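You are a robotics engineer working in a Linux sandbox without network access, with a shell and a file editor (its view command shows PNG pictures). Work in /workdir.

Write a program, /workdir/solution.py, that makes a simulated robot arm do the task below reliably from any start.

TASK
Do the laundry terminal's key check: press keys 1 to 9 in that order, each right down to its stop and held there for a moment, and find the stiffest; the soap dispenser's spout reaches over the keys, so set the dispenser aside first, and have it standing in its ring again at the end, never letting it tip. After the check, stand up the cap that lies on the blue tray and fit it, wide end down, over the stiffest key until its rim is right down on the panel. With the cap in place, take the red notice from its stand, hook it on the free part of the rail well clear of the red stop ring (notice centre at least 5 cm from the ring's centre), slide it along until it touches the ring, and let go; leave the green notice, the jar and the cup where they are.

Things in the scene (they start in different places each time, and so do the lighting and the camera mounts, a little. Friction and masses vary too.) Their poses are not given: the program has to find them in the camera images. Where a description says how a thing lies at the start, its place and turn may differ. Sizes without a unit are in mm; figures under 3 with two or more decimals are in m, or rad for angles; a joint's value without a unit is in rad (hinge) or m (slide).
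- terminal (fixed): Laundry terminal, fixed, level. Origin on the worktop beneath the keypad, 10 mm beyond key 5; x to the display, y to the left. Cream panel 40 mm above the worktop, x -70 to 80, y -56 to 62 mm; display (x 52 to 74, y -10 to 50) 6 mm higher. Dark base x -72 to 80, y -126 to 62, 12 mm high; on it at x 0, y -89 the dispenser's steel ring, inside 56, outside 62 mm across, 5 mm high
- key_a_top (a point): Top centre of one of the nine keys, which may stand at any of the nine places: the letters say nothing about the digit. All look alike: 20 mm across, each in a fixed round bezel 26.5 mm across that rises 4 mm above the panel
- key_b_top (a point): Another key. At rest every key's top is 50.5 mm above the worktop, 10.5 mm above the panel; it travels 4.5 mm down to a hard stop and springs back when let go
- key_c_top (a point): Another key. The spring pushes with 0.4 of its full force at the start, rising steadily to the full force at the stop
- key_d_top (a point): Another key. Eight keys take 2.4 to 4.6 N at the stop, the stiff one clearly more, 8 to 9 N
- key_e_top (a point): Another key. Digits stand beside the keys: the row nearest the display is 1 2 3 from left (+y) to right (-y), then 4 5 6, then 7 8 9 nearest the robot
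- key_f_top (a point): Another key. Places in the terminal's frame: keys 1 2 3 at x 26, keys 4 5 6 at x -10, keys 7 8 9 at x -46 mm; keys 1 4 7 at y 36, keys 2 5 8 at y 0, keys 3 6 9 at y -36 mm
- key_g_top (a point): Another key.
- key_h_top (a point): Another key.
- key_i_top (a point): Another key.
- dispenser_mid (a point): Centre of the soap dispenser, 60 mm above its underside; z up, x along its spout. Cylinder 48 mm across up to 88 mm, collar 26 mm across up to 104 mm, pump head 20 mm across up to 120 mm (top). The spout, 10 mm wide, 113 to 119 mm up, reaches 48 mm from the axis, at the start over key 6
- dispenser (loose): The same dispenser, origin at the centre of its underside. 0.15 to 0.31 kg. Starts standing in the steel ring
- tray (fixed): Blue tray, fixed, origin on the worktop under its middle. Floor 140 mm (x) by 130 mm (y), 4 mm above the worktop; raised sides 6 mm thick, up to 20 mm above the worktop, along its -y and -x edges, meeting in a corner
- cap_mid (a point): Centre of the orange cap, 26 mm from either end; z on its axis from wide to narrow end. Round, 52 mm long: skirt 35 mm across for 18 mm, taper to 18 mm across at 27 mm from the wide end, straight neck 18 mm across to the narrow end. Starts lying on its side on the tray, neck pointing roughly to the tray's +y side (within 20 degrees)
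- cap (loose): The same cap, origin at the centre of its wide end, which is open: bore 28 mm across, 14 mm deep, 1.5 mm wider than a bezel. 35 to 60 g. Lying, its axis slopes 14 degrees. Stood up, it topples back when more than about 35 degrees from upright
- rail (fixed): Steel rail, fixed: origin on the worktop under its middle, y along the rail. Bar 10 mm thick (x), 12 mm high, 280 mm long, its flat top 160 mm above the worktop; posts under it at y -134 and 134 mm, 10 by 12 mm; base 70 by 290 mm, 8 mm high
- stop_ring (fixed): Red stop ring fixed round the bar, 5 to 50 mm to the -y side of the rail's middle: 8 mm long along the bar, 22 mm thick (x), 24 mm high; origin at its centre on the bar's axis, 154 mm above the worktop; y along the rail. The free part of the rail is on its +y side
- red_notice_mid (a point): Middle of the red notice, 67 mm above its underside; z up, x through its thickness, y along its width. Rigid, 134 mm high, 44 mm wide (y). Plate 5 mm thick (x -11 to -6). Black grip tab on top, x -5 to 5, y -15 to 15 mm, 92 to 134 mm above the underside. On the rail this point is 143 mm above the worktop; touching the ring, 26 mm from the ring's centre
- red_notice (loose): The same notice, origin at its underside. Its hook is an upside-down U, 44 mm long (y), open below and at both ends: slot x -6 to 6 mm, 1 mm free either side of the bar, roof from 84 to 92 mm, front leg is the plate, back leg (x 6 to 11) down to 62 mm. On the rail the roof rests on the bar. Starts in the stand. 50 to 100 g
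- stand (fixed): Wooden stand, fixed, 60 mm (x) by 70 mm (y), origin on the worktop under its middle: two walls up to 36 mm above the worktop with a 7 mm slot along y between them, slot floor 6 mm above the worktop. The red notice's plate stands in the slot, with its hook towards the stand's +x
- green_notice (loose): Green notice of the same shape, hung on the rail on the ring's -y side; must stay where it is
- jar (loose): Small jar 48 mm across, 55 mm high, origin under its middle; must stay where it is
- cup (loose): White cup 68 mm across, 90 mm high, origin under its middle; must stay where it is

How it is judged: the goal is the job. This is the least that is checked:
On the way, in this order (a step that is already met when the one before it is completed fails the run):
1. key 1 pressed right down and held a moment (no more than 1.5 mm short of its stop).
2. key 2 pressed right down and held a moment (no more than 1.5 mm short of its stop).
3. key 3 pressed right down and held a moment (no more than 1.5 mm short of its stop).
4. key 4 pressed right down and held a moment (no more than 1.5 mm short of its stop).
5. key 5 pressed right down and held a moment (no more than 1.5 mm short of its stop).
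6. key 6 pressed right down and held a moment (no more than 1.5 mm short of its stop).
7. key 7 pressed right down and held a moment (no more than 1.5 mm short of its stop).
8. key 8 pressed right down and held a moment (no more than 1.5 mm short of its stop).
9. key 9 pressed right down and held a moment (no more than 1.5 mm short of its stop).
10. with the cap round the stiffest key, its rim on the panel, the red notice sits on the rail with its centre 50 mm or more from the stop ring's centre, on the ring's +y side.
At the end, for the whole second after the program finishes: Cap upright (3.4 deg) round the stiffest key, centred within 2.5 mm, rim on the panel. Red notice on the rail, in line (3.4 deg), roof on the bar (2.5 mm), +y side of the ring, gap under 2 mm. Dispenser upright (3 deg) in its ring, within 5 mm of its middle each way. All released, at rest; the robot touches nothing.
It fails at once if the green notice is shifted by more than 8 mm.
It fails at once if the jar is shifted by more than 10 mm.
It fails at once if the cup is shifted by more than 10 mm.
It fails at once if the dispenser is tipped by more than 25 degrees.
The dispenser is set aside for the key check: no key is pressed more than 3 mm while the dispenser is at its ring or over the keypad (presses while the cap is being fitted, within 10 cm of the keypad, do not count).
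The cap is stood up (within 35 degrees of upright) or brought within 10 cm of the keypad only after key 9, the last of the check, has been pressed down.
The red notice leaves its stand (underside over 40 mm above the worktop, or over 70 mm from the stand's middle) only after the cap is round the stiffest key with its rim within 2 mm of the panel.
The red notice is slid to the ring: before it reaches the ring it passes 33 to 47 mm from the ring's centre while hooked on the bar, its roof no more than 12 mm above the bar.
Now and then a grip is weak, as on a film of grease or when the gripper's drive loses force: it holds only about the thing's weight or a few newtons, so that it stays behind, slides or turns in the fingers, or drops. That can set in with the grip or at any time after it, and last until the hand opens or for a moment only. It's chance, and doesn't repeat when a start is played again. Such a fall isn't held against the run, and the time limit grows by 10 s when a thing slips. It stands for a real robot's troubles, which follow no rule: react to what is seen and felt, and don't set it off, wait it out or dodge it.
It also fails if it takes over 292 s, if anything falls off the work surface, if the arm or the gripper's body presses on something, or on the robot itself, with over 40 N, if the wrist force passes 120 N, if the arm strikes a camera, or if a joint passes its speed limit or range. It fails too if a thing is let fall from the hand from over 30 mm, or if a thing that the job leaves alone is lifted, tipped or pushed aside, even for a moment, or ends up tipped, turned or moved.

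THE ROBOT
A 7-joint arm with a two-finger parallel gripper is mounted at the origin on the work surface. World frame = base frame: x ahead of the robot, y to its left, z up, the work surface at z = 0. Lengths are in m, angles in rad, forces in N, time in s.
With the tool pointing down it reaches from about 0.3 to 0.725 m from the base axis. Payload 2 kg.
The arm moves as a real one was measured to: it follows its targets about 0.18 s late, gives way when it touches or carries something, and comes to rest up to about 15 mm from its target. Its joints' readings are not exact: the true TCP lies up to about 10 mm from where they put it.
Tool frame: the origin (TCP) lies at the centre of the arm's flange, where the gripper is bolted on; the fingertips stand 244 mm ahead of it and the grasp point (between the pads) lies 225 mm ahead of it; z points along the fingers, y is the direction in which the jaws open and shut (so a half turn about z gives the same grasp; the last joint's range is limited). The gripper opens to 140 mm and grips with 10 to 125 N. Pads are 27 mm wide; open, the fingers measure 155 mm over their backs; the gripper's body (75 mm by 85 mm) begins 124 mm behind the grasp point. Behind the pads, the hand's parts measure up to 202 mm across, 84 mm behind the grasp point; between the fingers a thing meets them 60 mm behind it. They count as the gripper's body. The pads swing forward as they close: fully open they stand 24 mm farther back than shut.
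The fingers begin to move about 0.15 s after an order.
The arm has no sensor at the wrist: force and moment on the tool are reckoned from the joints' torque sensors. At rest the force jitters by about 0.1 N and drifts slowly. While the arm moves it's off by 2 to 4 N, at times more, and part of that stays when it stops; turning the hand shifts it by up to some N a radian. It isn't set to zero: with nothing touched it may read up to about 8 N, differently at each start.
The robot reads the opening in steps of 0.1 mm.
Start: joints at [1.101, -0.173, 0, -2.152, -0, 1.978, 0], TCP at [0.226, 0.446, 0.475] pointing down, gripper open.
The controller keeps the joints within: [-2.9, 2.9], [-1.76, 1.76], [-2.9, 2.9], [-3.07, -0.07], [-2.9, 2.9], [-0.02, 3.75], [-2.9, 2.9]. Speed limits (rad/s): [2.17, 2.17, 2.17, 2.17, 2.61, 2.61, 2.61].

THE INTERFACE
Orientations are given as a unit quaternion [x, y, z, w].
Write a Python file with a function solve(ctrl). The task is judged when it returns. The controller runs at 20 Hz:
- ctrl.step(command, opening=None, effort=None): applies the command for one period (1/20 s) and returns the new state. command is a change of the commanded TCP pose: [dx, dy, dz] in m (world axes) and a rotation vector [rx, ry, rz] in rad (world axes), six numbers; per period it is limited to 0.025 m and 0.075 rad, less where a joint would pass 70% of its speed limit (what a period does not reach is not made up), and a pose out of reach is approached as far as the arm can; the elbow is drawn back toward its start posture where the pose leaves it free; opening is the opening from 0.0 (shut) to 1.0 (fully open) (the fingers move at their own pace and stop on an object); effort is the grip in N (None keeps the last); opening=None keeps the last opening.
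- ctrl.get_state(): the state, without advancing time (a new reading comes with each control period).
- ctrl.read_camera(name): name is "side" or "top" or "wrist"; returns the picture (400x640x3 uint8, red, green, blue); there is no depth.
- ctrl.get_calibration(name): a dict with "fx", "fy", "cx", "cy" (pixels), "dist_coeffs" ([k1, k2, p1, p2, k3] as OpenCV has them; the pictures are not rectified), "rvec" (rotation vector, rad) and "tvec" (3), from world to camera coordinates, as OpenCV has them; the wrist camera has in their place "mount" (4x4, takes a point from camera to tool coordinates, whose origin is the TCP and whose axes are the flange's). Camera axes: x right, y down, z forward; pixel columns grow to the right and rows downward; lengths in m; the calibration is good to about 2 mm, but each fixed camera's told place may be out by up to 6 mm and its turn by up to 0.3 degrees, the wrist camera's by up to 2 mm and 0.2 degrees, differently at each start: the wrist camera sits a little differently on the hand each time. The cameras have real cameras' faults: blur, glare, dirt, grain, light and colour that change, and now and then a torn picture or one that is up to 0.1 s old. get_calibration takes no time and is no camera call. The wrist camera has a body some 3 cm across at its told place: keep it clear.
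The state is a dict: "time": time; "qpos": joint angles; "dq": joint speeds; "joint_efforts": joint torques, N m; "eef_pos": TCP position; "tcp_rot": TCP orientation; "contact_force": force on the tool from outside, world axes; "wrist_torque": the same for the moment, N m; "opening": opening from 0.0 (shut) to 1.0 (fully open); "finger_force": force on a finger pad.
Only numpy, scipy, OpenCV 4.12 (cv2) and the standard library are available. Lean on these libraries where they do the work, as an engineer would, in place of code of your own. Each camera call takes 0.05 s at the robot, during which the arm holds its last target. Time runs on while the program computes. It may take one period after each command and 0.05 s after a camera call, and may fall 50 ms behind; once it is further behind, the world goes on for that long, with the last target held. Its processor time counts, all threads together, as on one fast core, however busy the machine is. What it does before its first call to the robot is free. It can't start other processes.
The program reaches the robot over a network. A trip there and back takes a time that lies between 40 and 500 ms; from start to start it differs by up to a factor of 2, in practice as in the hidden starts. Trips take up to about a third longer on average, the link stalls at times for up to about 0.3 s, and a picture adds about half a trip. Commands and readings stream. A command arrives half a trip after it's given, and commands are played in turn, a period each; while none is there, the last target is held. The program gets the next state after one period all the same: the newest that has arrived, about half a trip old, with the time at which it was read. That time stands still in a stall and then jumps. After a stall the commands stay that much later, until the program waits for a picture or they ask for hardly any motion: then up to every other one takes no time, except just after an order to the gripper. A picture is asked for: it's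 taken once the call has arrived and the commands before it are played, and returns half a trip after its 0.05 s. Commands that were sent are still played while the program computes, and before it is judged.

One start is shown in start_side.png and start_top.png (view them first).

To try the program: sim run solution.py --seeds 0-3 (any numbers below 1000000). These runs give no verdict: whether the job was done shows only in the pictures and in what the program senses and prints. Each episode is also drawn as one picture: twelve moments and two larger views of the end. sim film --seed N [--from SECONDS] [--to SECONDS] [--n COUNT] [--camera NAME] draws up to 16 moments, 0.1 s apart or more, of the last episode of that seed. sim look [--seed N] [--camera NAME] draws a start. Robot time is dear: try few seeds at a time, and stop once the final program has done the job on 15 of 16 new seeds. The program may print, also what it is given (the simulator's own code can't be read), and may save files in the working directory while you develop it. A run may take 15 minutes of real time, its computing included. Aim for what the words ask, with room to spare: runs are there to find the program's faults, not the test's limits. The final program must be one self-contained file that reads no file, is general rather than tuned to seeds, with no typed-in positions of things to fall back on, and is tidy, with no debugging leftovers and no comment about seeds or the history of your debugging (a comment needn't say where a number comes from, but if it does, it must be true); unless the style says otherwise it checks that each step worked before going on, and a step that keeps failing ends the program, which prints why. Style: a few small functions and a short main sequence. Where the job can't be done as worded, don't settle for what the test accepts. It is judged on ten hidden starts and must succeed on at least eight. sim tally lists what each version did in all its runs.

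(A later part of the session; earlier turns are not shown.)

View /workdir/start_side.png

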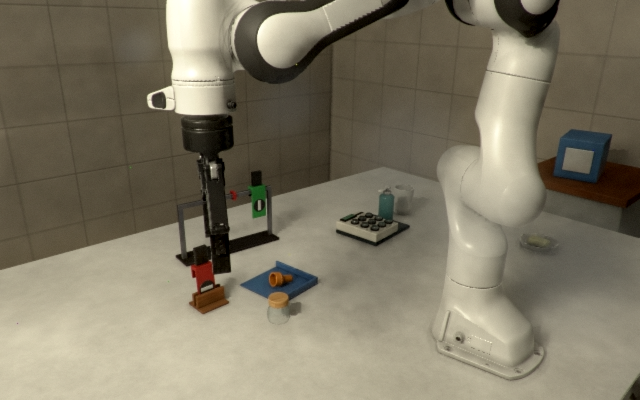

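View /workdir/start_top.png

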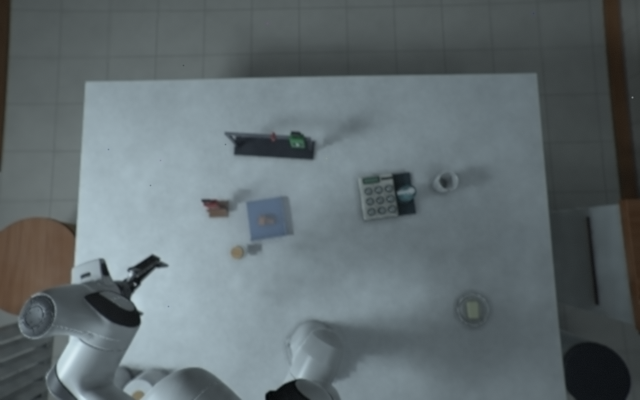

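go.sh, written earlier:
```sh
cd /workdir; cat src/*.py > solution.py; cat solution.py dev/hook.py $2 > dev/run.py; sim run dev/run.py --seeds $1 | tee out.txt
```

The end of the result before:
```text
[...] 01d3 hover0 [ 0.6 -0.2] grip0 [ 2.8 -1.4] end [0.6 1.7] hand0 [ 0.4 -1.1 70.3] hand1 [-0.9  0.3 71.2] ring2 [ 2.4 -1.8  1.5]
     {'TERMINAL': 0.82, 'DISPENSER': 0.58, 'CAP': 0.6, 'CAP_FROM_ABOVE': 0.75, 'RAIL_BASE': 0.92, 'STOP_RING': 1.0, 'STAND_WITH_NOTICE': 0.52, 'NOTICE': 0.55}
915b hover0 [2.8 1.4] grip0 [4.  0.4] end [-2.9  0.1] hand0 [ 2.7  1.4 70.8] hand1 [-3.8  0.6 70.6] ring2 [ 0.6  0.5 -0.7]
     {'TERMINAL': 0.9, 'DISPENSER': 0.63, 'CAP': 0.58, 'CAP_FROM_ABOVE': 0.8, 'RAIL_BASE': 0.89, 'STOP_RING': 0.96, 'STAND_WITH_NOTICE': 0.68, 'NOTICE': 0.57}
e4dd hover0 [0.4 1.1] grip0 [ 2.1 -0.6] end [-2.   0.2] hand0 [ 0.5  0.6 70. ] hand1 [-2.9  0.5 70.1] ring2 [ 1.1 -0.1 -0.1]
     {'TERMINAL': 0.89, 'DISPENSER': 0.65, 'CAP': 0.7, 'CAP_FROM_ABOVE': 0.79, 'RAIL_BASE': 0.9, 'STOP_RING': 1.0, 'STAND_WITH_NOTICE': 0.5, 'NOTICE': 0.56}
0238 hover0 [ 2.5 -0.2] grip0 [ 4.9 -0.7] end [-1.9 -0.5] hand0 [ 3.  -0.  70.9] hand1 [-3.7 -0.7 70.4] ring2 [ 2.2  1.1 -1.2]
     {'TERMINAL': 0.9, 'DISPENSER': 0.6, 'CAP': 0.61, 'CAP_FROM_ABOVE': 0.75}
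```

```bash
cd /workdir; cat > dev/d2.py <<'E'
from lib import *
o=[]
for f in sys.argv[1:]:
    L=pickle.load(open('data/%s.pkl'%f,'rb'));B={}
    for x in L['fits']:
        k=(x[0],str(x[2]))
        if k not in B or x[5][1]>B[k][5][1]:B[k]=x
    T=[x for x in B.values() if x[2]==['TERMINAL']][0][5][0];D=[x for x in B.values() if x[2]==['DISPENSER']];s=f
    for d in (D[0],D[1],D[-1]):
        v=View(*L['views'][d[0]]);v.cover+=posed(DISPENSER,d[5][0]);t,sh=v.fit(TERMINAL,T,FLAT);s+='  %s %.2f'%((place(np.linalg.inv(t@DISPENSER_IN_RING)@d[5][0])*1e3).round(1)[:2],sh)
        c=np.int32(v.pixels(place(d[5][0])));o.append(cv2.resize(cv2.convertScaleAbs(v.picture[c[1]-36:c[1]+36,c[0]-40:c[0]+40,::-1],alpha=2),None,fx=3.5,fy=3.5,interpolation=2))
    print(s)
grid(o,6)
E
python3 dev/d2.py c88f ad3d 3a44 01d3 915b e4dd 0238
```

View /workdir/m.png

```text
c88f  [ 0.  -1.8] 0.82  [-1.  -1.6] 0.65  [-1.8 -0.3] 0.79
ad3d  [2.7 2.1] 0.82  [1.8 1.2] 0.68  [-1.1 -2.2] 0.73
3a44  [ 1.3 -0.9] 0.76  [ 0.5 -0.1] 0.53  [-0. -1.] 0.73
01d3  [ 0.9 -1.5] 0.77  [ 1.5 -1.1] 0.54  [1.7 0.7] 0.72
915b  [ 2.9 -0.2] 0.80  [1.2 0.4] 0.55  [-1.7 -0.7] 0.77
e4dd  [ 0.2 -0.1] 0.80  [-1.  -0.1] 0.64  [-1.7 -0.3] 0.71
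0238  [ 2.4 -2. ] 0.77  [ 2.6 -1.2] 0.61  [-1.4 -2.2] 0.69
```

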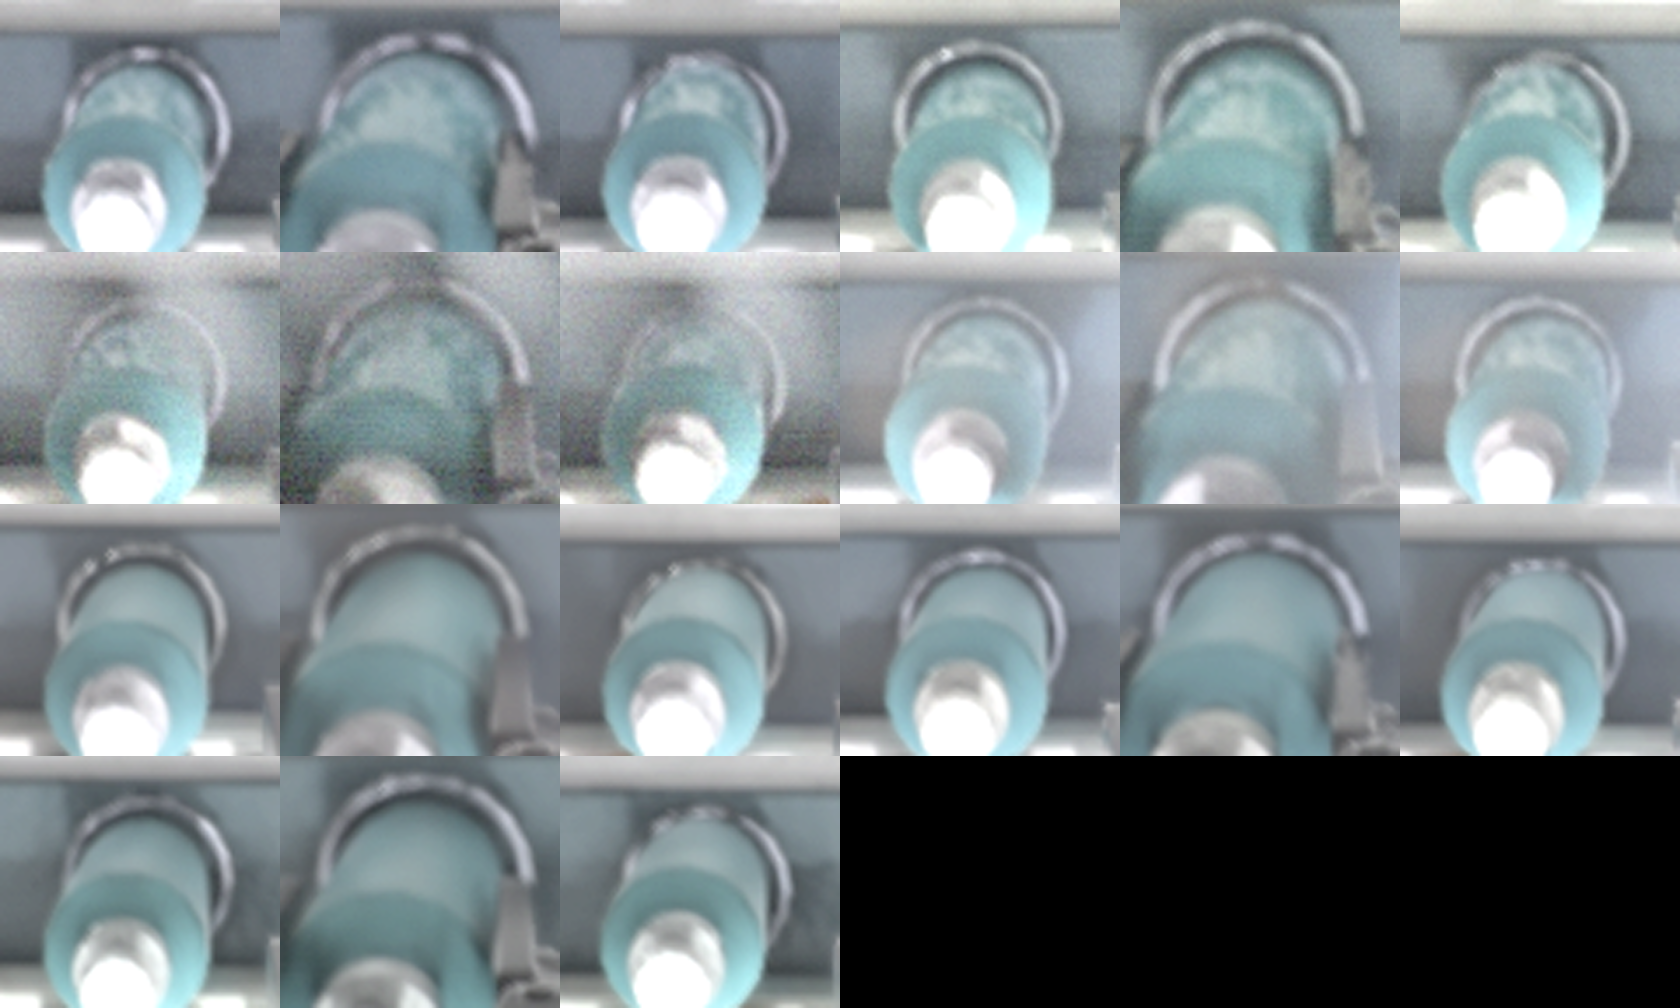

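```bash
cd /workdir; PYTHONPATH=dev python3 - <<'E'
from ed import sub
s=open('src/i_cap.py').read();a=s.index('def sight_terminal');b=s.index('def holding_over');open('src/i_cap.py','w').write(s[:a]+s[b:])
sub('src/i_cap.py',"sight_terminal(arm, site, grip, WITH","sight_terminal(arm, site, posed(CAP, grip.pose), WITH","sight_terminal(arm, site, grip)","sight_terminal(arm, site, posed(CAP, grip.pose))",
"    rise(arm, 20 * MM)\n    arm.wait(.3)\n    grip.check()\n","    grip.lift(20 * MM)\n",
"    half_turn(arm, place(arm.goal) + 42 * MM * Z","    grip.lift(20 * MM)\n    half_turn(arm, place(arm.goal) + 22 * MM * Z")
sub('src/j_notice.py',"    rise(arm, 18 * MM, .05)\n    arm.wait(.3)\n    grip.check()\n","    grip.lift(18 * MM)\n","20 * MM * ahead","24 * MM * ahead","arm.settle(2 * MM)\n        arm.touch(ahead, 14","arm.settle(3 * MM)\n        arm.touch(ahead, 10")
sub('src/f_common.py',"""    def check(self):
""",'''    def lift(self, distance):
        """Raise the thing a little, and make sure that it came along."""
        rise(self.arm, distance, .06)
        self.arm.wait(.3)
''','''"""Whether the thing is still at the same place in the wrist camera's picture."""
''','''"""Whether the pads still squeeze, and the thing is where it was in the wrist camera's picture."""
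''',"                return True\n","                return self.arm.state[\"finger_force\"] > self.effort / 2\n","self.arm, self.what, self.tint = arm, what, tint","self.arm, self.what, self.tint, self.effort = arm, what, tint, effort",'f"the {self.what} has slipped in the fingers"','f"the grip on the {self.what} does not hold"')
sub('src/b_arm.py',"""        track = deque([direction @ (place(self.pose) - place(start))], maxlen=6)
        head_start = track[0]
""","""        head_start = direction @ (place(self.pose) - place(start))
        track = deque(maxlen=6)
""","""            track.append(direction @ (place(self.pose) - place(start)))
            lag = direction @ (place(self.past_goals[0]) - place(start)) + head_start - track[-1]
""","""            track.append(np.array([self.state["time"], direction @ place(self.pose)]))
            elapsed, moved = track[-1] - track[0]
            lag = direction @ (place(self.past_goals[0]) - place(self.pose)) + head_start
""","track[-1] - track[0] < speed * 2 * DT","elapsed > 3 * DT and moved < .4 * speed * elapsed","lag > 11 * MM","lag > 9 * MM + .4 * speed")
s=open('src/g_disp.py').read();a=s.index('def move_dispenser')
s=s[:a]+'''def carry_dispenser(arm, site, grip, spot):
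    """Carry it low and slowly, so that it stays upright even if it slips, and set it down."""
    def move_over_spot():
        way = on_terminal(site, spot, 0) - place(arm.goal @ grip.in_hand)
        arm.move(shift(way * [1, 1, 0]) @ arm.goal, speed=.1, guard=7)

    arm.settle(2 * MM)
    try:
        move_over_spot()
        arm.settle(2 * MM, patience=1)
        view = sight_terminal(arm, site, posed(DISPENSER, grip.pose))
        grip.in_hand = np.linalg.inv(arm.pose) @ view.fit(DISPENSER, grip.pose, FLAT, tealness)[0]
        move_over_spot()
        set_down(arm, "dispenser", 35 * MM)
    finally:
        site.dispenser = grip.pose


def move_dispenser(arm, site, spot, tolerance):
    """Stand the dispenser on a spot (mm) given in the terminal's frame."""
    yaw, grip_height, view_height = yaw_of(site.terminal) + np.pi / 2, 70 * MM, 155 * MM
    arm.tick(opening=80 * MM / FULL_OPENING)
    travel(arm, site, pointing_down(place(site.dispenser) + view_height * Z, yaw))
    descend_to(arm, pointing_down(find_dispenser(arm, site) + grip_height * Z, yaw))
    grip = Grip(arm, "dispenser", DISPENSER, site.dispenser, tealness, 48 * MM, effort=60)
    grip.lift(site.terminal[2, 3] + 27 * MM - site.dispenser[2, 3])
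    carry_dispenser(arm, site, grip, spot)
    arm.fingers(80 * MM)
    rise(arm, view_height - grip_height, .15)
    stands_at = find_dispenser(arm, site)
    sight_terminal(arm, site, posed(DISPENSER, site.dispenser))
    miss = np.linalg.norm((stands_at - on_terminal(site, spot, 0))[:2])
    if miss > tolerance:
        raise StepFailed(f"the dispenser stands {miss / MM:.0f} mm from where it should")


'''
open('src/g_disp.py','w').write(s)
sub('src/g_disp.py','''    """Measure the terminal; returns the middle of the dispenser's ring."""\n''','',"DISPENSER_IN_RING\n    return place(site.dispenser)\n",'''DISPENSER_IN_RING


def sight_terminal(arm, site, in_front, free=FLAT):
    """Measure the terminal afresh, looking past the parts in front of it; returns the picture."""
    for _ in range(3):
        view = look(arm)
        terminal, share = view.covered_by(view.cover + in_front).fit(TERMINAL, site.terminal, free)
        if share > .45:
            site.terminal = terminal
            break
    return view
''',"""    def merit(spot):
        way = [pointing_down(ring + share * (spot - ring)""","""    def merit(spot):
        end = on_terminal(site, spot, 0)
        way = [pointing_down(ring + share * (end - ring)""","norm(spot[:2])","norm(end[:2])","abs((spot - ring) @ site.terminal[:3, 0])","abs(spot[0]) * MM",
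"(site.ground(apply(level(ring, yaw - angle), .14 * X)) for angle in angles(0, 180, 15))","(SOAP_RING + 140 * turn(-angle * Z)[:2, 0] for angle in angles(0, 180, 15))","A free place for","A free spot for","def parking_place","def parking_spot")
sub('src/c_models.py',"DISPENSER_IN_RING = level(np.array([0, -89, 12]) * MM","SOAP_RING = np.array([0, -89])\nDISPENSER_IN_RING = level(np.r_[SOAP_RING, 12] * MM")
sub('src/d_vision.py',"    def pixels(self",'''    def covered_by(self, parts):
        """The same view, with other parts taken to hide what is behind them."""
        view = copy(self)
        view.cover = parts
        return view

    def pixels(self''')
sub('src/a_base.py',"import deque\n","import deque\nfrom copy import copy\n")
sub('src/i_cap.py',"WITH_HEIGHT)\n    view.cover = []\n","WITH_HEIGHT).covered_by([])\n")
sub('src/k_main.py',"soap_ring = ","","soap_ring","SOAP_RING","parking_place","parking_spot")
sub('dev/hook.py',"(place(site.dispenser)-t)*1e3","apply(np.linalg.inv(site.terminal),place(site.dispenser))[:2]*1e3-t")
E
(cat dev/fault.py; echo "_arm_fault('carry_dispenser',[2],22,5,.006);_arm_fault('gauge_cap',[1],40,5,.008);_arm_fault('carry_to_rail',[1],50,1,.0035)") > dev/f1.py
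bash dev/go.sh 10,11 dev/f1.py
```

```text
seed 10: ran (243.85 s, 4.94 s of it while the program computed)
  peaks (forces smoothed over 0.04 s; joint_speed as a share of its limit): {'wrist_N': 19.95, 'joint_speed': 0.69}
  printed:
      . move_dispenser [-0.72 -1.72]
    key 3 is the stiffest
    FAULT 89.45 [ 0.46 -0.24  0.13]
    cap_key: the cap slipped out of the fingers
      . seat_cap (True, array([0.89, 0.31, 0.32]))
      . check_cap_down 0.75
    FAULT 184.15 [ 0.28 -0.4   0.1 ]
    move_dispenser: the hand ran into something
      . move_dispenser [0.81 2.17]
    FAULT 225.75 [0.54 0.33 0.23]
      . hook_notice [-0.14 76.97  4.46]
      . slide_notice (True, array([ 1.31, 26.76,  4.9 ]))
      . gap_to_ring (0.21, array([ 0.56, 25.82, -0.  ]))
    done
    LOG 764f survey_terminal 1-10 move_dispenser 10-29 find_cap 39-43 pick_cap 43-48 lay_cap_out 43-56 stand_cap_up 56-78 find_cap 78-83 pick_cap 83-88 fit_cap 83-91 find_cap 93-106 pick_cap 106-117 lay_cap_out 106-125 stand_cap_up 125-145 find_cap 145-150 pick_cap 150-155 seat_cap 165-169 fit_cap 150-174 move_dispenser 174-186 move_dispenser 189-208 survey_rail 208-214 hook_notice 228-233 slide_notice 233-239
seed 11: ran (145.67 s, 4.11 s of it while the program computed)
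  peaks (forces smoothed over 0.04 s; joint_speed as a share of its limit): {'wrist_N': 15.7, 'joint_speed': 0.65}
  printed:
      . move_dispenser [ 0.03 -0.97]
    key 3 is the stiffest
    FAULT 85.8833 [ 0.42 -0.2   0.18]
    cap_key: the cap slipped out of the fingers
      . seat_cap (True, array([ 1.18,  0.45, -0.67]))
      . check_cap_down 0.83
    FAULT 128.3833 [ 0.62 -0.25  0.1 ]
    move_dispenser: the hand ran into something
    move_dispenser: the dispenser is not to be seen where expected
    move_dispenser: the dispenser is not to be seen where expected
    move_dispenser: the dispenser is not to be seen where expected
    giving up: move_dispenser failed 4 times
    LOG 0bcd survey_terminal 1-8 move_dispenser 8-27 find_cap 36-40 pick_cap 40-45 lay_cap_out 40-52 stand_cap_up 52-75 find_cap 75-79 pick_cap 79-84 fit_cap 79-87 find_cap 88-99 pick_cap 99-103 seat_cap 110-114 fit_cap 99-119 move_dispenser 119-129 move_dispenser 132-135 move_dispenser 136-139 move_dispenser 140-143
seed 10 drawn, picture: /workdir/pics/film_18_10.png
seed 11 drawn, picture: /workdir/pics/film_18_11.png
2 run
```

```bash
cd /workdir; sim film --seed 11 --from 127.5 --to 133 --n 12 --camera wrist | tee o; cp $(awk '{print $2}' o) a.png; python3 dev/show.py 0bcd 119 140
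```

View /workdir/a.png

View /workdir/m2.png

```text
picture: /workdir/pics/part_1_11.png
28 t 122.5 ['DISPENSER'] [ 620.3 -247.3    1.5] yaw 78.0 0.72 | hand [ 619.4 -247.2  158.3] yaw 78.2 | rel [ -0.6   1.4 156.8]
29 t 126.0 ['DISPENSER'] [ 621.2 -244.9    1.5] yaw 78.0 0.65 | hand [ 620.6 -247.8   72.1] yaw 78.3 | rel [ 2.8 -0.  70.7]
31 t 134.3 ['DISPENSER'] [ 545.5 -242.8    1.5] yaw 78.1 0.16 | hand [ 574.3 -237.7  189.8] yaw 78.3 | rel [-11.  -25.6 188.5]
32 t 134.6 ['DISPENSER'] [ 542.  -240.1    1.5] yaw 78.1 0.18 | hand [ 573.9 -237.5  190. ] yaw 78.3 | rel [ -9.1 -29.2 188.8]
33 t 134.9 ['DISPENSER'] [ 541.9 -241.7    1.5] yaw 78.1 0.23 | hand [ 573.8 -237.5  189.8] yaw 78.3 | rel [-10.7 -28.8 188.6]
34 t 138.3 ['DISPENSER'] [ 541.9 -241.5    1.5] yaw 78.1 0.19 | hand [ 573.2 -237.2  189.1] yaw 78.3 | rel [-10.5 -28.8 187.8]
35 t 138.6 ['DISPENSER'] [ 545.5 -242.2    1.5] yaw 78.1 0.14 | hand [ 573.1 -237.2  188.9] yaw 78.3 | rel [-10.5 -25.  187.6]
36 t 138.8 ['DISPENSER'] [ 544.7 -244.2    1.5] yaw 78.1 0.11 | hand [ 573.1 -237.2  189. ] yaw 78.3 | rel [-12.7 -25.5 187.6]
[-0.4265  0.0413 -0.017  -2.1418 -0.0202  1.8636 -1.7725] [-0.2995  0.5068  0.0535 -1.6344  0.0051  2.3804 -0.1092]
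```

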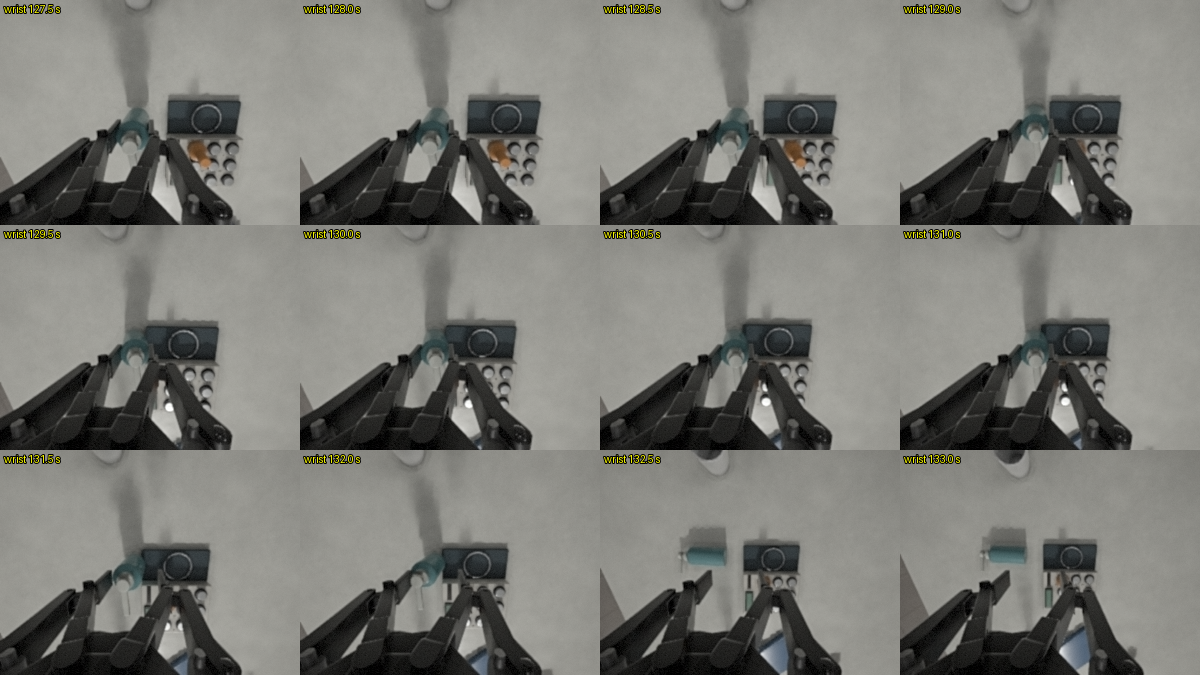

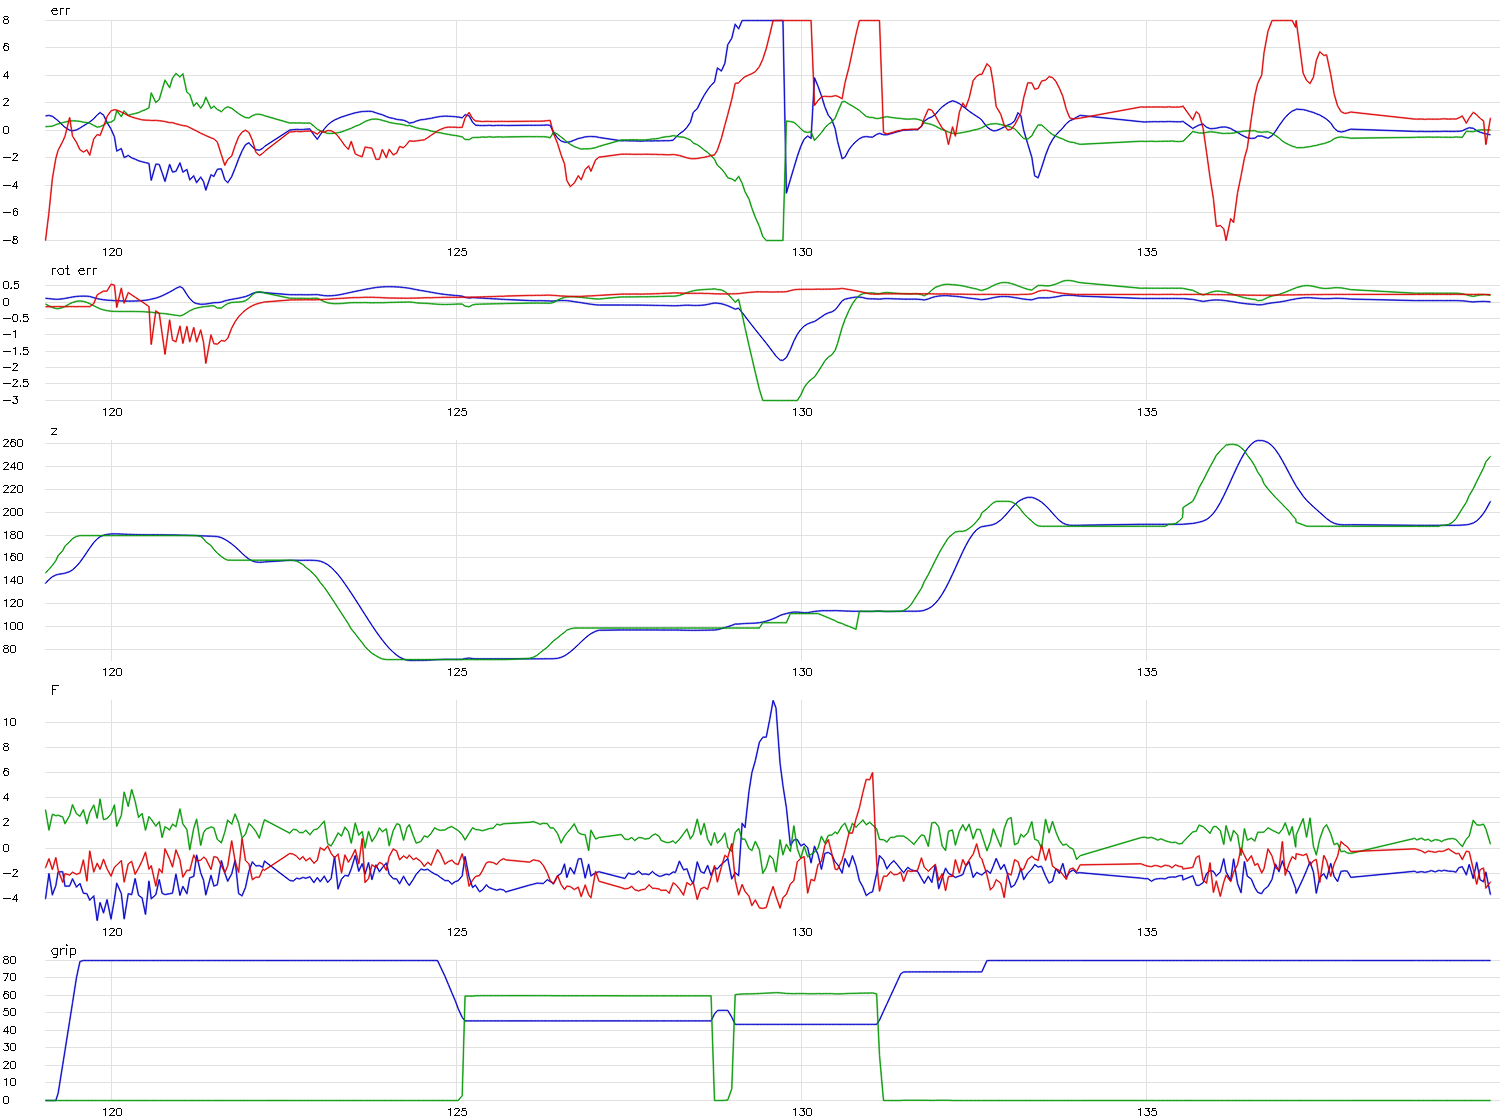

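```bash
cd /workdir; PYTHONPATH=dev python3 - <<'E'
from ed import sub
s=open('src/g_disp.py').read();a=s.index('    arm.settle(2 * MM)\n    try');b=s.index('def move_dispenser')
open('src/g_disp.py','w').write(s[:a]+'''    lifted = arm.goal
    arm.settle(2 * MM)
    try:
        move_over_spot()
    except StepFailed:
        # It has slid down and caught on an edge, where it would topple if it were let go.
        site.dispenser = site.dispenser if arm.holding else grip.pose
        arm.move(lifted if arm.holding else arm.goal, speed=.1)
        raise
    arm.settle(2 * MM, patience=1)
    view = sight_terminal(arm, site, posed(DISPENSER, grip.pose))
    site.dispenser = view.fit(DISPENSER, grip.pose, FLAT, tealness)[0]
    grip.in_hand = np.linalg.inv(arm.pose) @ site.dispenser
    move_over_spot()
    set_down(arm, "dispenser", 35 * MM)


'''+s[b:])
sub('src/g_disp.py',"""        # It has slid down and caught on an edge, where it would topple if it were let go.
        site.dispenser = site.dispenser if arm.holding else grip.pose
        arm.move(lifted if arm.holding else arm.goal, speed=.1)
""","""        if arm.holding:     # it has slid down and caught on an edge, where it would topple if let go
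            arm.move(lifted, speed=.1)
        site.dispenser = arm.goal @ grip.in_hand
""","    arm.fingers(80 * MM)\n","    too_high = grip.pose[2, 3] - site.ground(place(grip.pose))[2]\n    arm.fingers(80 * MM)\n","miss > tolerance:","miss > tolerance or too_high > .7 * tolerance:","stands {miss / MM:.0f} mm from where it should","was put {miss / MM:.0f} mm off and {too_high / MM:.0f} mm high")
sub('src/i_cap.py',"[1.6, 1, 0]","[1.2, .9, 0]")
sub('dev/hook.py',"_after('move_d","_after('carry_dispenser',lambda r,arm,site,g,s:round(1e3*(g.pose[2,3]-site.ground(place(g.pose))[2]),1))\n_after('move_d")
E
(cat dev/fault.py; cat <<'E'
_arm_fault('carry_dispenser',[1,3],20,5,.006);_arm_fault('slide_notice',[1],25,60,.006);_arm_fault('carry_to_rail',[1],50,2,.004)
def cap_key(*a):pass
def check_keys(*a):return 0
E
) > dev/f1.py
bash dev/go.sh 11,12 dev/f1.py
```

```text
seed 11: ran (123.42 s, 3.52 s of it while the program computed)
  peaks (forces smoothed over 0.04 s; joint_speed as a share of its limit): {'wrist_N': 13.78, 'joint_speed': 0.38}
  printed:
    FAULT 16.9667 [ 0.48 -0.21  0.1 ]
    move_dispenser: the hand ran into something
      . carry_dispenser 1.0
      . move_dispenser [ 1.19 -1.06]
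    key 1 is the stiffest
    FAULT 46.4333 [ 0.62 -0.25  0.1 ]
    move_dispenser: the hand ran into something
      . carry_dispenser -0.9
      . move_dispenser [-0.42  0.19]
    FAULT 85.5333 [0.47 0.33 0.23]
      . hook_notice [-10.32  76.24 -11.03]
    FAULT 95.0083 [0.67 0.18 0.19]
      . slide_notice (False, array([  0.32,  18.24, -15.14]))
    hang_notice: the red notice does not hang on the bar
    hang_notice: the fingers closed to 0 mm on the red notice
    hang_notice: the red notice is not to be seen where expected
    hang_notice: the red notice is not to be seen where expected
    giving up: hang_notice failed 4 times
    LOG 0bcd survey_terminal 1-9 move_dispenser 9-18 move_dispenser 22-39 move_dispenser 39-49 move_dispenser 52-69 survey_rail 69-74 hook_notice 87-94 slide_notice 94-100
seed 12: stopped at 32.94 s: the arm or the gripper's body pressed on something with over 40 N (gripper body on dispenser_c0) (32.94 s, 2.99 s of it while the program computed)
  peaks (forces smoothed over 0.04 s; joint_speed as a share of its limit): {'wrist_N': 13.04, 'joint_speed': 0.28}
  printed:
    FAULT 16.6583 [ 0.52 -0.2   0.1 ]
    move_dispenser: the hand ran into something
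    move_dispenser: the grip on the dispenser does not hold
seed 11 drawn, picture: /workdir/pics/film_20_11.png
seed 12 drawn, picture: /workdir/pics/film_20_12.png
2 run
```

```bash
cd /workdir; sim film --seed 12 --from 16 --to 32.9 --n 16 --camera wrist | tee o; cp $(awk '{print $2}' o) a.png; sim film --seed 11 --from 85 --to 100 --n 16 --camera side | tee o; cp $(awk '{print $2}' o) a2.png; python3 dev/show.py 0bcd 80 105
```

View /workdir/a.png

View /workdir/a2.png

View /workdir/m2.png

```text
picture: /workdir/pics/part_2_12.png
picture: /workdir/pics/part_3_11.png
24 t 82.8 ['NOTICE'] [406.2 394.6   9.9] yaw -15.2 0.47 | hand [406.7 393.9 129.9] yaw 74.9 | rel [  0.8  -0.9 119.9]
27 t 104.5 ['NOTICE'] [684.2 133.   79.9] yaw -7.0 0.54 | hand [691.2 177.  252.9] yaw 83.0 | rel [-45.   -1.9 172.8]
[ 0.1902  0.0318 -0.1371 -2.1003 -0.0139  1.7272 -1.278 ] [ 0.7384  0.5479  0.0726 -1.1691  0.0455  2.2429 -0.5211]
```

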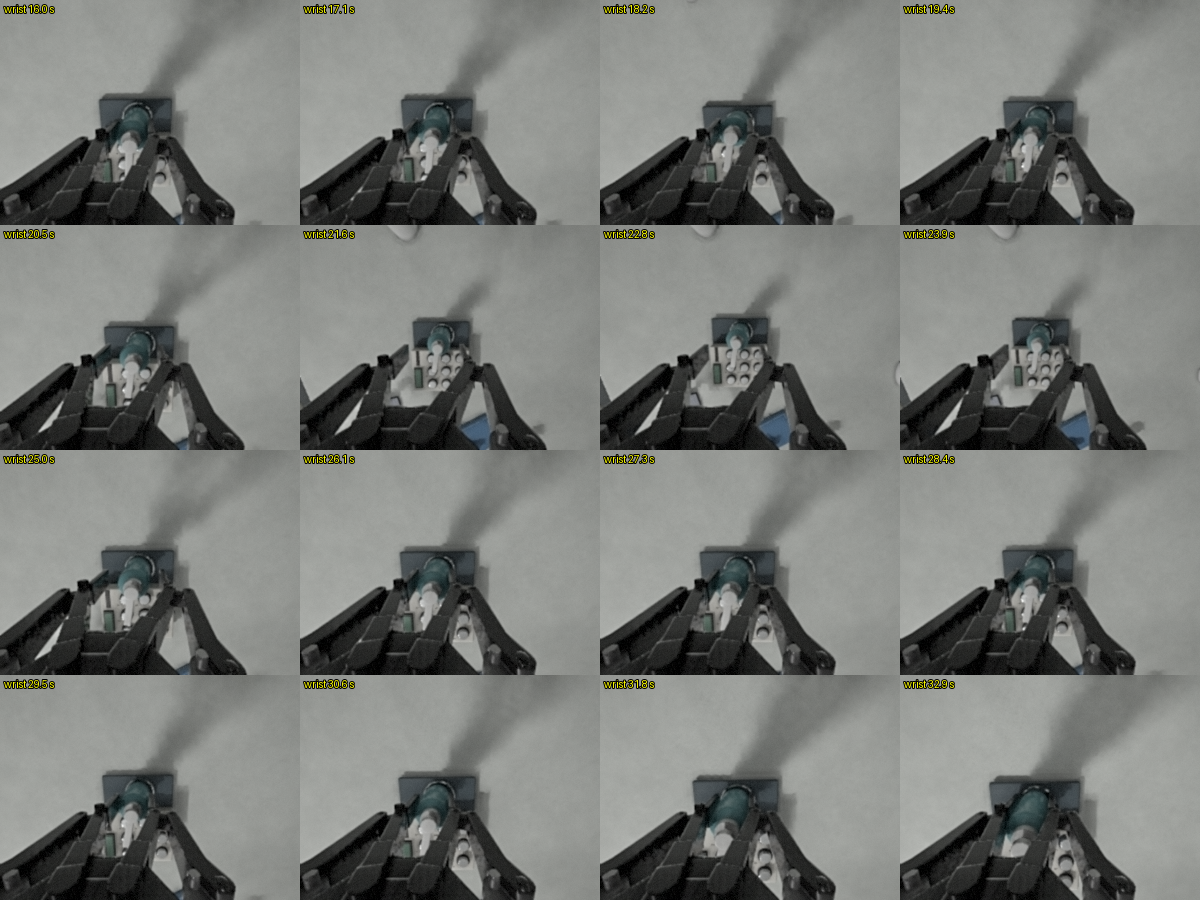

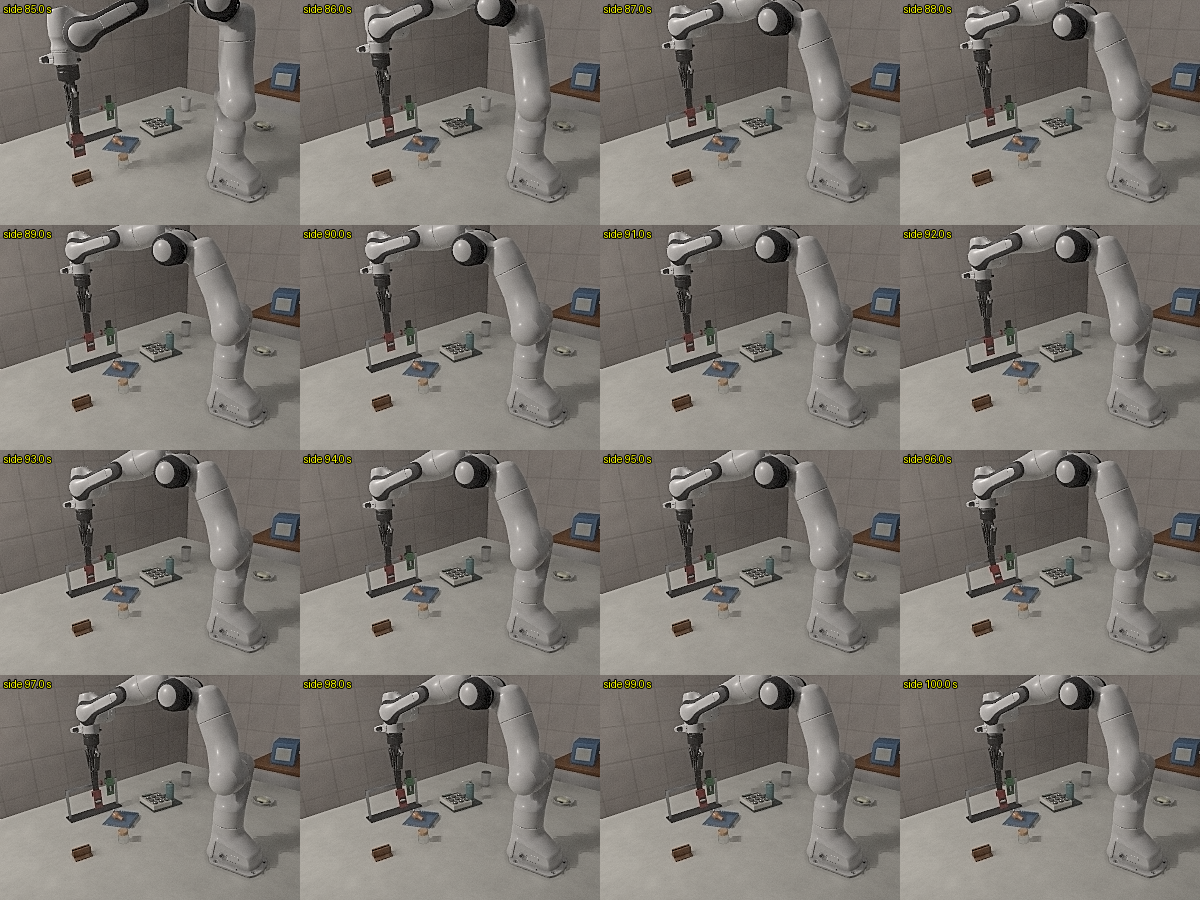

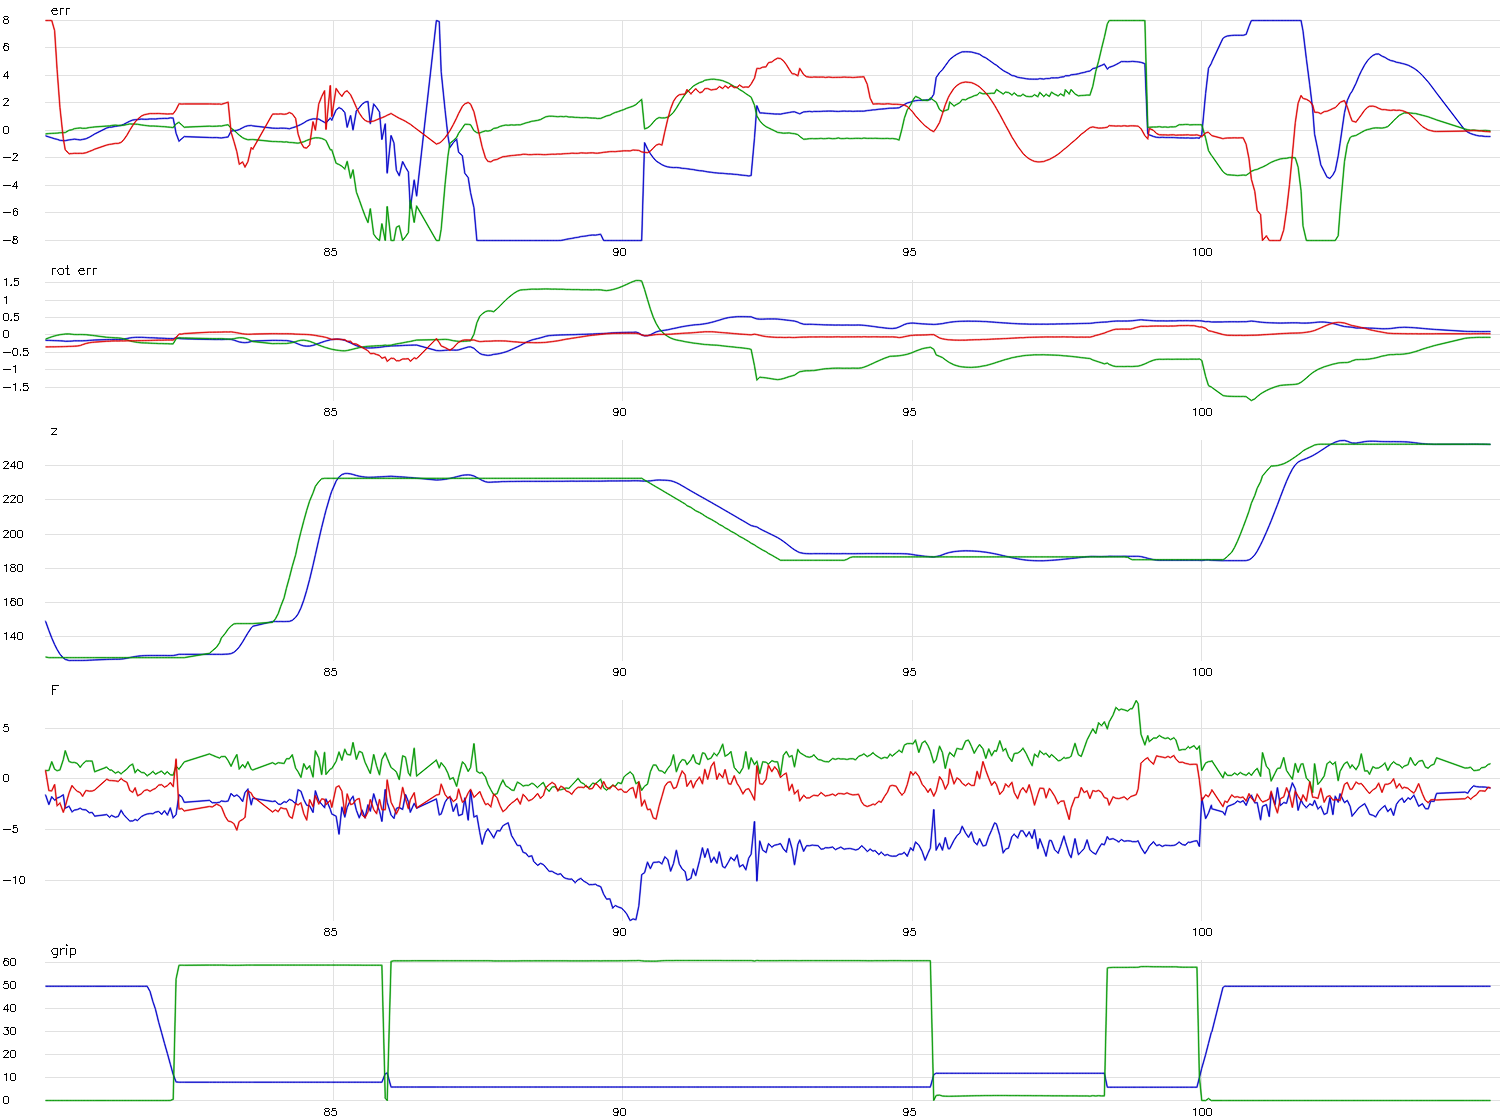

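```bash
cd /workdir; cat > dev/g1.py <<'E'
from lib import *
for f in sys.argv[1:]:
    L=pickle.load(open('data/%s.pkl'%f,'rb'));V=L['views'];used={x[0] for x in L['fits']};out=[]
    for x in L['fits']:
        n=x[0]
        if n+1>=len(V) or n+1 in used or V[n+1][2] is None or sum(y[0]==n for y in L['fits'])>1: continue
        tint=globals()[x[6]];v=View(*V[n]);p=x[5][0];ih=np.linalg.inv(V[n][2])@p;a,b,w,h=cv2.boundingRect(v.part_map(posed(x[3],p))%255);pa=np.s_[b-16:b+h+16,a-16:a+w+16];m=n+1
        while m<len(V) and m not in used and V[m][2] is not None:
            u=View(*V[m]);_,best,_,at=cv2.minMaxLoc(cv2.matchTemplate(tint(u.picture[pa]),tint(v.picture[pa])[12:-12,12:-12],5));q,sh=u.fit(x[3],V[m][2]@ih,FLAT,tint)
            print(f,m,x[2][0][:9].ljust(9),'ncc %.2f'%best,np.subtract(at,12),'fit %.1f sh %.2f'%(1e3*np.linalg.norm(place(q)-place(V[m][2]@ih)),sh),'dw %.1f'%(1e3*(V[m][3]-V[n][3])));m+=1
E
python3 dev/g1.py c88f ad3d 3a44 01d3 915b e4dd 764f 0bcd | sort -k3,3 -s
```

```text
c88f 9 CAP       ncc 0.99 [0 0] fit 0.7 sh 0.90 dw 0.0
ad3d 9 CAP       ncc 1.00 [0 0] fit 0.5 sh 1.00 dw 0.0
3a44 9 CAP       ncc 0.99 [0 0] fit 0.0 sh 0.82 dw 0.0
01d3 9 CAP       ncc 0.99 [ 0 -1] fit 0.8 sh 0.76 dw -2.6
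915b 9 CAP       ncc 1.00 [0 0] fit 0.3 sh 0.54 dw 0.0
915b 10 CAP       ncc 0.20 [-5  2] fit 0.0 sh 0.00 dw -1.7
915b 13 CAP       ncc 1.00 [0 0] fit 0.7 sh 0.97 dw 0.0
915b 19 CAP       ncc 1.00 [0 0] fit 0.5 sh 0.71 dw 0.0
e4dd 9 CAP       ncc 0.98 [0 0] fit 0.4 sh 0.81 dw 0.0
e4dd 10 CAP       ncc 0.14 [-4 -8] fit 0.0 sh 0.00 dw -1.5
764f 11 CAP       ncc 1.00 [0 0] fit 2.2 sh 0.55 dw 0.0
764f 15 CAP       ncc 1.00 [0 0] fit 0.1 sh 0.64 dw 0.0
764f 25 CAP       ncc 1.00 [0 0] fit 0.3 sh 0.84 dw 0.0
764f 29 CAP       ncc 1.00 [0 0] fit 0.0 sh 0.66 dw 0.0
c88f 16 CAP_FROM_ ncc 1.00 [0 0] fit 0.3 sh 0.82 dw 0.0
c88f 17 CAP_FROM_ ncc 0.98 [0 0] fit 1.0 sh 0.80 dw 0.0
ad3d 16 CAP_FROM_ ncc 0.99 [0 0] fit 0.1 sh 0.80 dw 0.0
ad3d 17 CAP_FROM_ ncc 0.97 [0 0] fit 0.8 sh 0.85 dw 0.0
3a44 16 CAP_FROM_ ncc 0.99 [0 0] fit 1.0 sh 0.86 dw 0.0
3a44 17 CAP_FROM_ ncc 0.99 [0 0] fit 0.7 sh 0.91 dw 0.0
01d3 16 CAP_FROM_ ncc 1.00 [0 0] fit 0.4 sh 0.67 dw 0.0
01d3 17 CAP_FROM_ ncc 0.98 [0 0] fit 1.2 sh 0.88 dw 0.0
915b 26 CAP_FROM_ ncc 1.00 [0 0] fit 0.4 sh 0.80 dw 0.0
915b 27 CAP_FROM_ ncc 0.99 [0 0] fit 0.4 sh 0.85 dw 0.0
e4dd 14 CAP_FROM_ ncc 1.00 [0 0] fit 0.6 sh 0.94 dw 0.0
e4dd 15 CAP_FROM_ ncc 0.99 [0 0] fit 0.9 sh 0.76 dw 0.0
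764f 19 CAP_FROM_ ncc 1.00 [0 0] fit 0.6 sh 0.78 dw 0.0
764f 20 CAP_FROM_ ncc 0.41 [ -8 -12] fit 2.3 sh 0.00 dw -15.2
764f 21 CAP_FROM_ ncc 0.33 [ -9 -12] fit 0.0 sh 0.00 dw -15.2
764f 22 CAP_FROM_ ncc 0.04 [12 -7] fit 0.0 sh 0.00 dw 14.8
764f 33 CAP_FROM_ ncc 1.00 [0 0] fit 0.5 sh 0.93 dw 0.0
764f 34 CAP_FROM_ ncc 0.99 [0 0] fit 1.0 sh 0.87 dw 0.0
c88f 4 DISPENSER ncc 0.98 [0 0] fit 0.1 sh 0.67 dw 0.0
c88f 22 DISPENSER ncc 0.98 [0 0] fit 0.7 sh 0.79 dw 0.0
ad3d 4 DISPENSER ncc 0.98 [0 0] fit 0.3 sh 0.62 dw 0.0
ad3d 22 DISPENSER ncc 0.98 [0 0] fit 0.6 sh 0.69 dw 0.0
3a44 4 DISPENSER ncc 0.81 [0 0] fit 0.3 sh 0.45 dw 0.0
3a44 22 DISPENSER ncc 0.81 [0 0] fit 1.3 sh 0.62 dw 0.0
01d3 4 DISPENSER ncc 0.95 [0 0] fit 1.4 sh 0.59 dw 0.0
01d3 22 DISPENSER ncc 0.95 [0 0] fit 0.9 sh 0.60 dw 0.0
915b 4 DISPENSER ncc 0.98 [0 0] fit 0.1 sh 0.67 dw 0.0
915b 32 DISPENSER ncc 0.98 [0 0] fit 0.6 sh 0.64 dw 0.0
e4dd 4 DISPENSER ncc 0.98 [0 0] fit 0.1 sh 0.68 dw 0.0
e4dd 20 DISPENSER ncc 0.99 [0 0] fit 0.4 sh 0.74 dw 0.0
764f 4 DISPENSER ncc 0.99 [0 0] fit 0.5 sh 0.66 dw 0.0
764f 39 DISPENSER ncc 0.99 [0 0] fit 0.8 sh 0.73 dw -0.2
764f 42 DISPENSER ncc 0.98 [0 0] fit 0.8 sh 0.74 dw 0.0
0bcd 4 DISPENSER ncc 0.96 [0 0] fit 0.2 sh 0.62 dw 0.0
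0bcd 7 DISPENSER ncc 0.96 [0 0] fit 0.2 sh 0.61 dw 0.0
0bcd 13 DISPENSER ncc 0.98 [0 0] fit 0.5 sh 0.66 dw 0.0
0bcd 16 DISPENSER ncc 0.98 [0 0] fit 0.3 sh 0.69 dw 0.0
c88f 29 NOTICE    ncc 0.98 [0 0] fit 0.8 sh 0.46 dw 0.0
c88f 30 NOTICE    ncc 0.83 [0 1] fit 0.5 sh 0.62 dw 0.0
ad3d 29 NOTICE    ncc 0.99 [0 0] fit 0.6 sh 0.62 dw 0.0
ad3d 30 NOTICE    ncc 0.89 [-1  1] fit 0.4 sh 0.67 dw 0.0
3a44 29 NOTICE    ncc 0.97 [0 0] fit 0.2 sh 0.67 dw 0.0
3a44 30 NOTICE    ncc 0.93 [0 0] fit 0.4 sh 0.70 dw 0.0
01d3 29 NOTICE    ncc 0.97 [0 0] fit 0.1 sh 0.51 dw 0.0
01d3 30 NOTICE    ncc 0.84 [-1  0] fit 0.4 sh 0.73 dw 0.0
915b 39 NOTICE    ncc 0.99 [0 0] fit 1.3 sh 0.60 dw 0.0
915b 40 NOTICE    ncc 0.92 [0 0] fit 1.1 sh 0.54 dw 0.0
e4dd 27 NOTICE    ncc 0.94 [ 0 -3] fit 3.5 sh 0.61 dw 0.9
e4dd 28 NOTICE    ncc 0.94 [ 0 -3] fit 3.5 sh 0.57 dw 0.9
e4dd 31 NOTICE    ncc 0.99 [0 0] fit 1.4 sh 0.75 dw 0.0
e4dd 32 NOTICE    ncc 0.90 [-1  0] fit 1.0 sh 0.72 dw 0.0
764f 51 NOTICE    ncc 0.98 [0 0] fit 0.7 sh 0.58 dw 0.0
764f 52 NOTICE    ncc 0.83 [-1  0] fit 0.5 sh 0.74 dw -0.3
0bcd 25 NOTICE    ncc 0.97 [0 0] fit 1.7 sh 0.50 dw 0.0
0bcd 26 NOTICE    ncc 0.76 [-1 -1] fit 4.5 sh 0.47 dw -2.1
```

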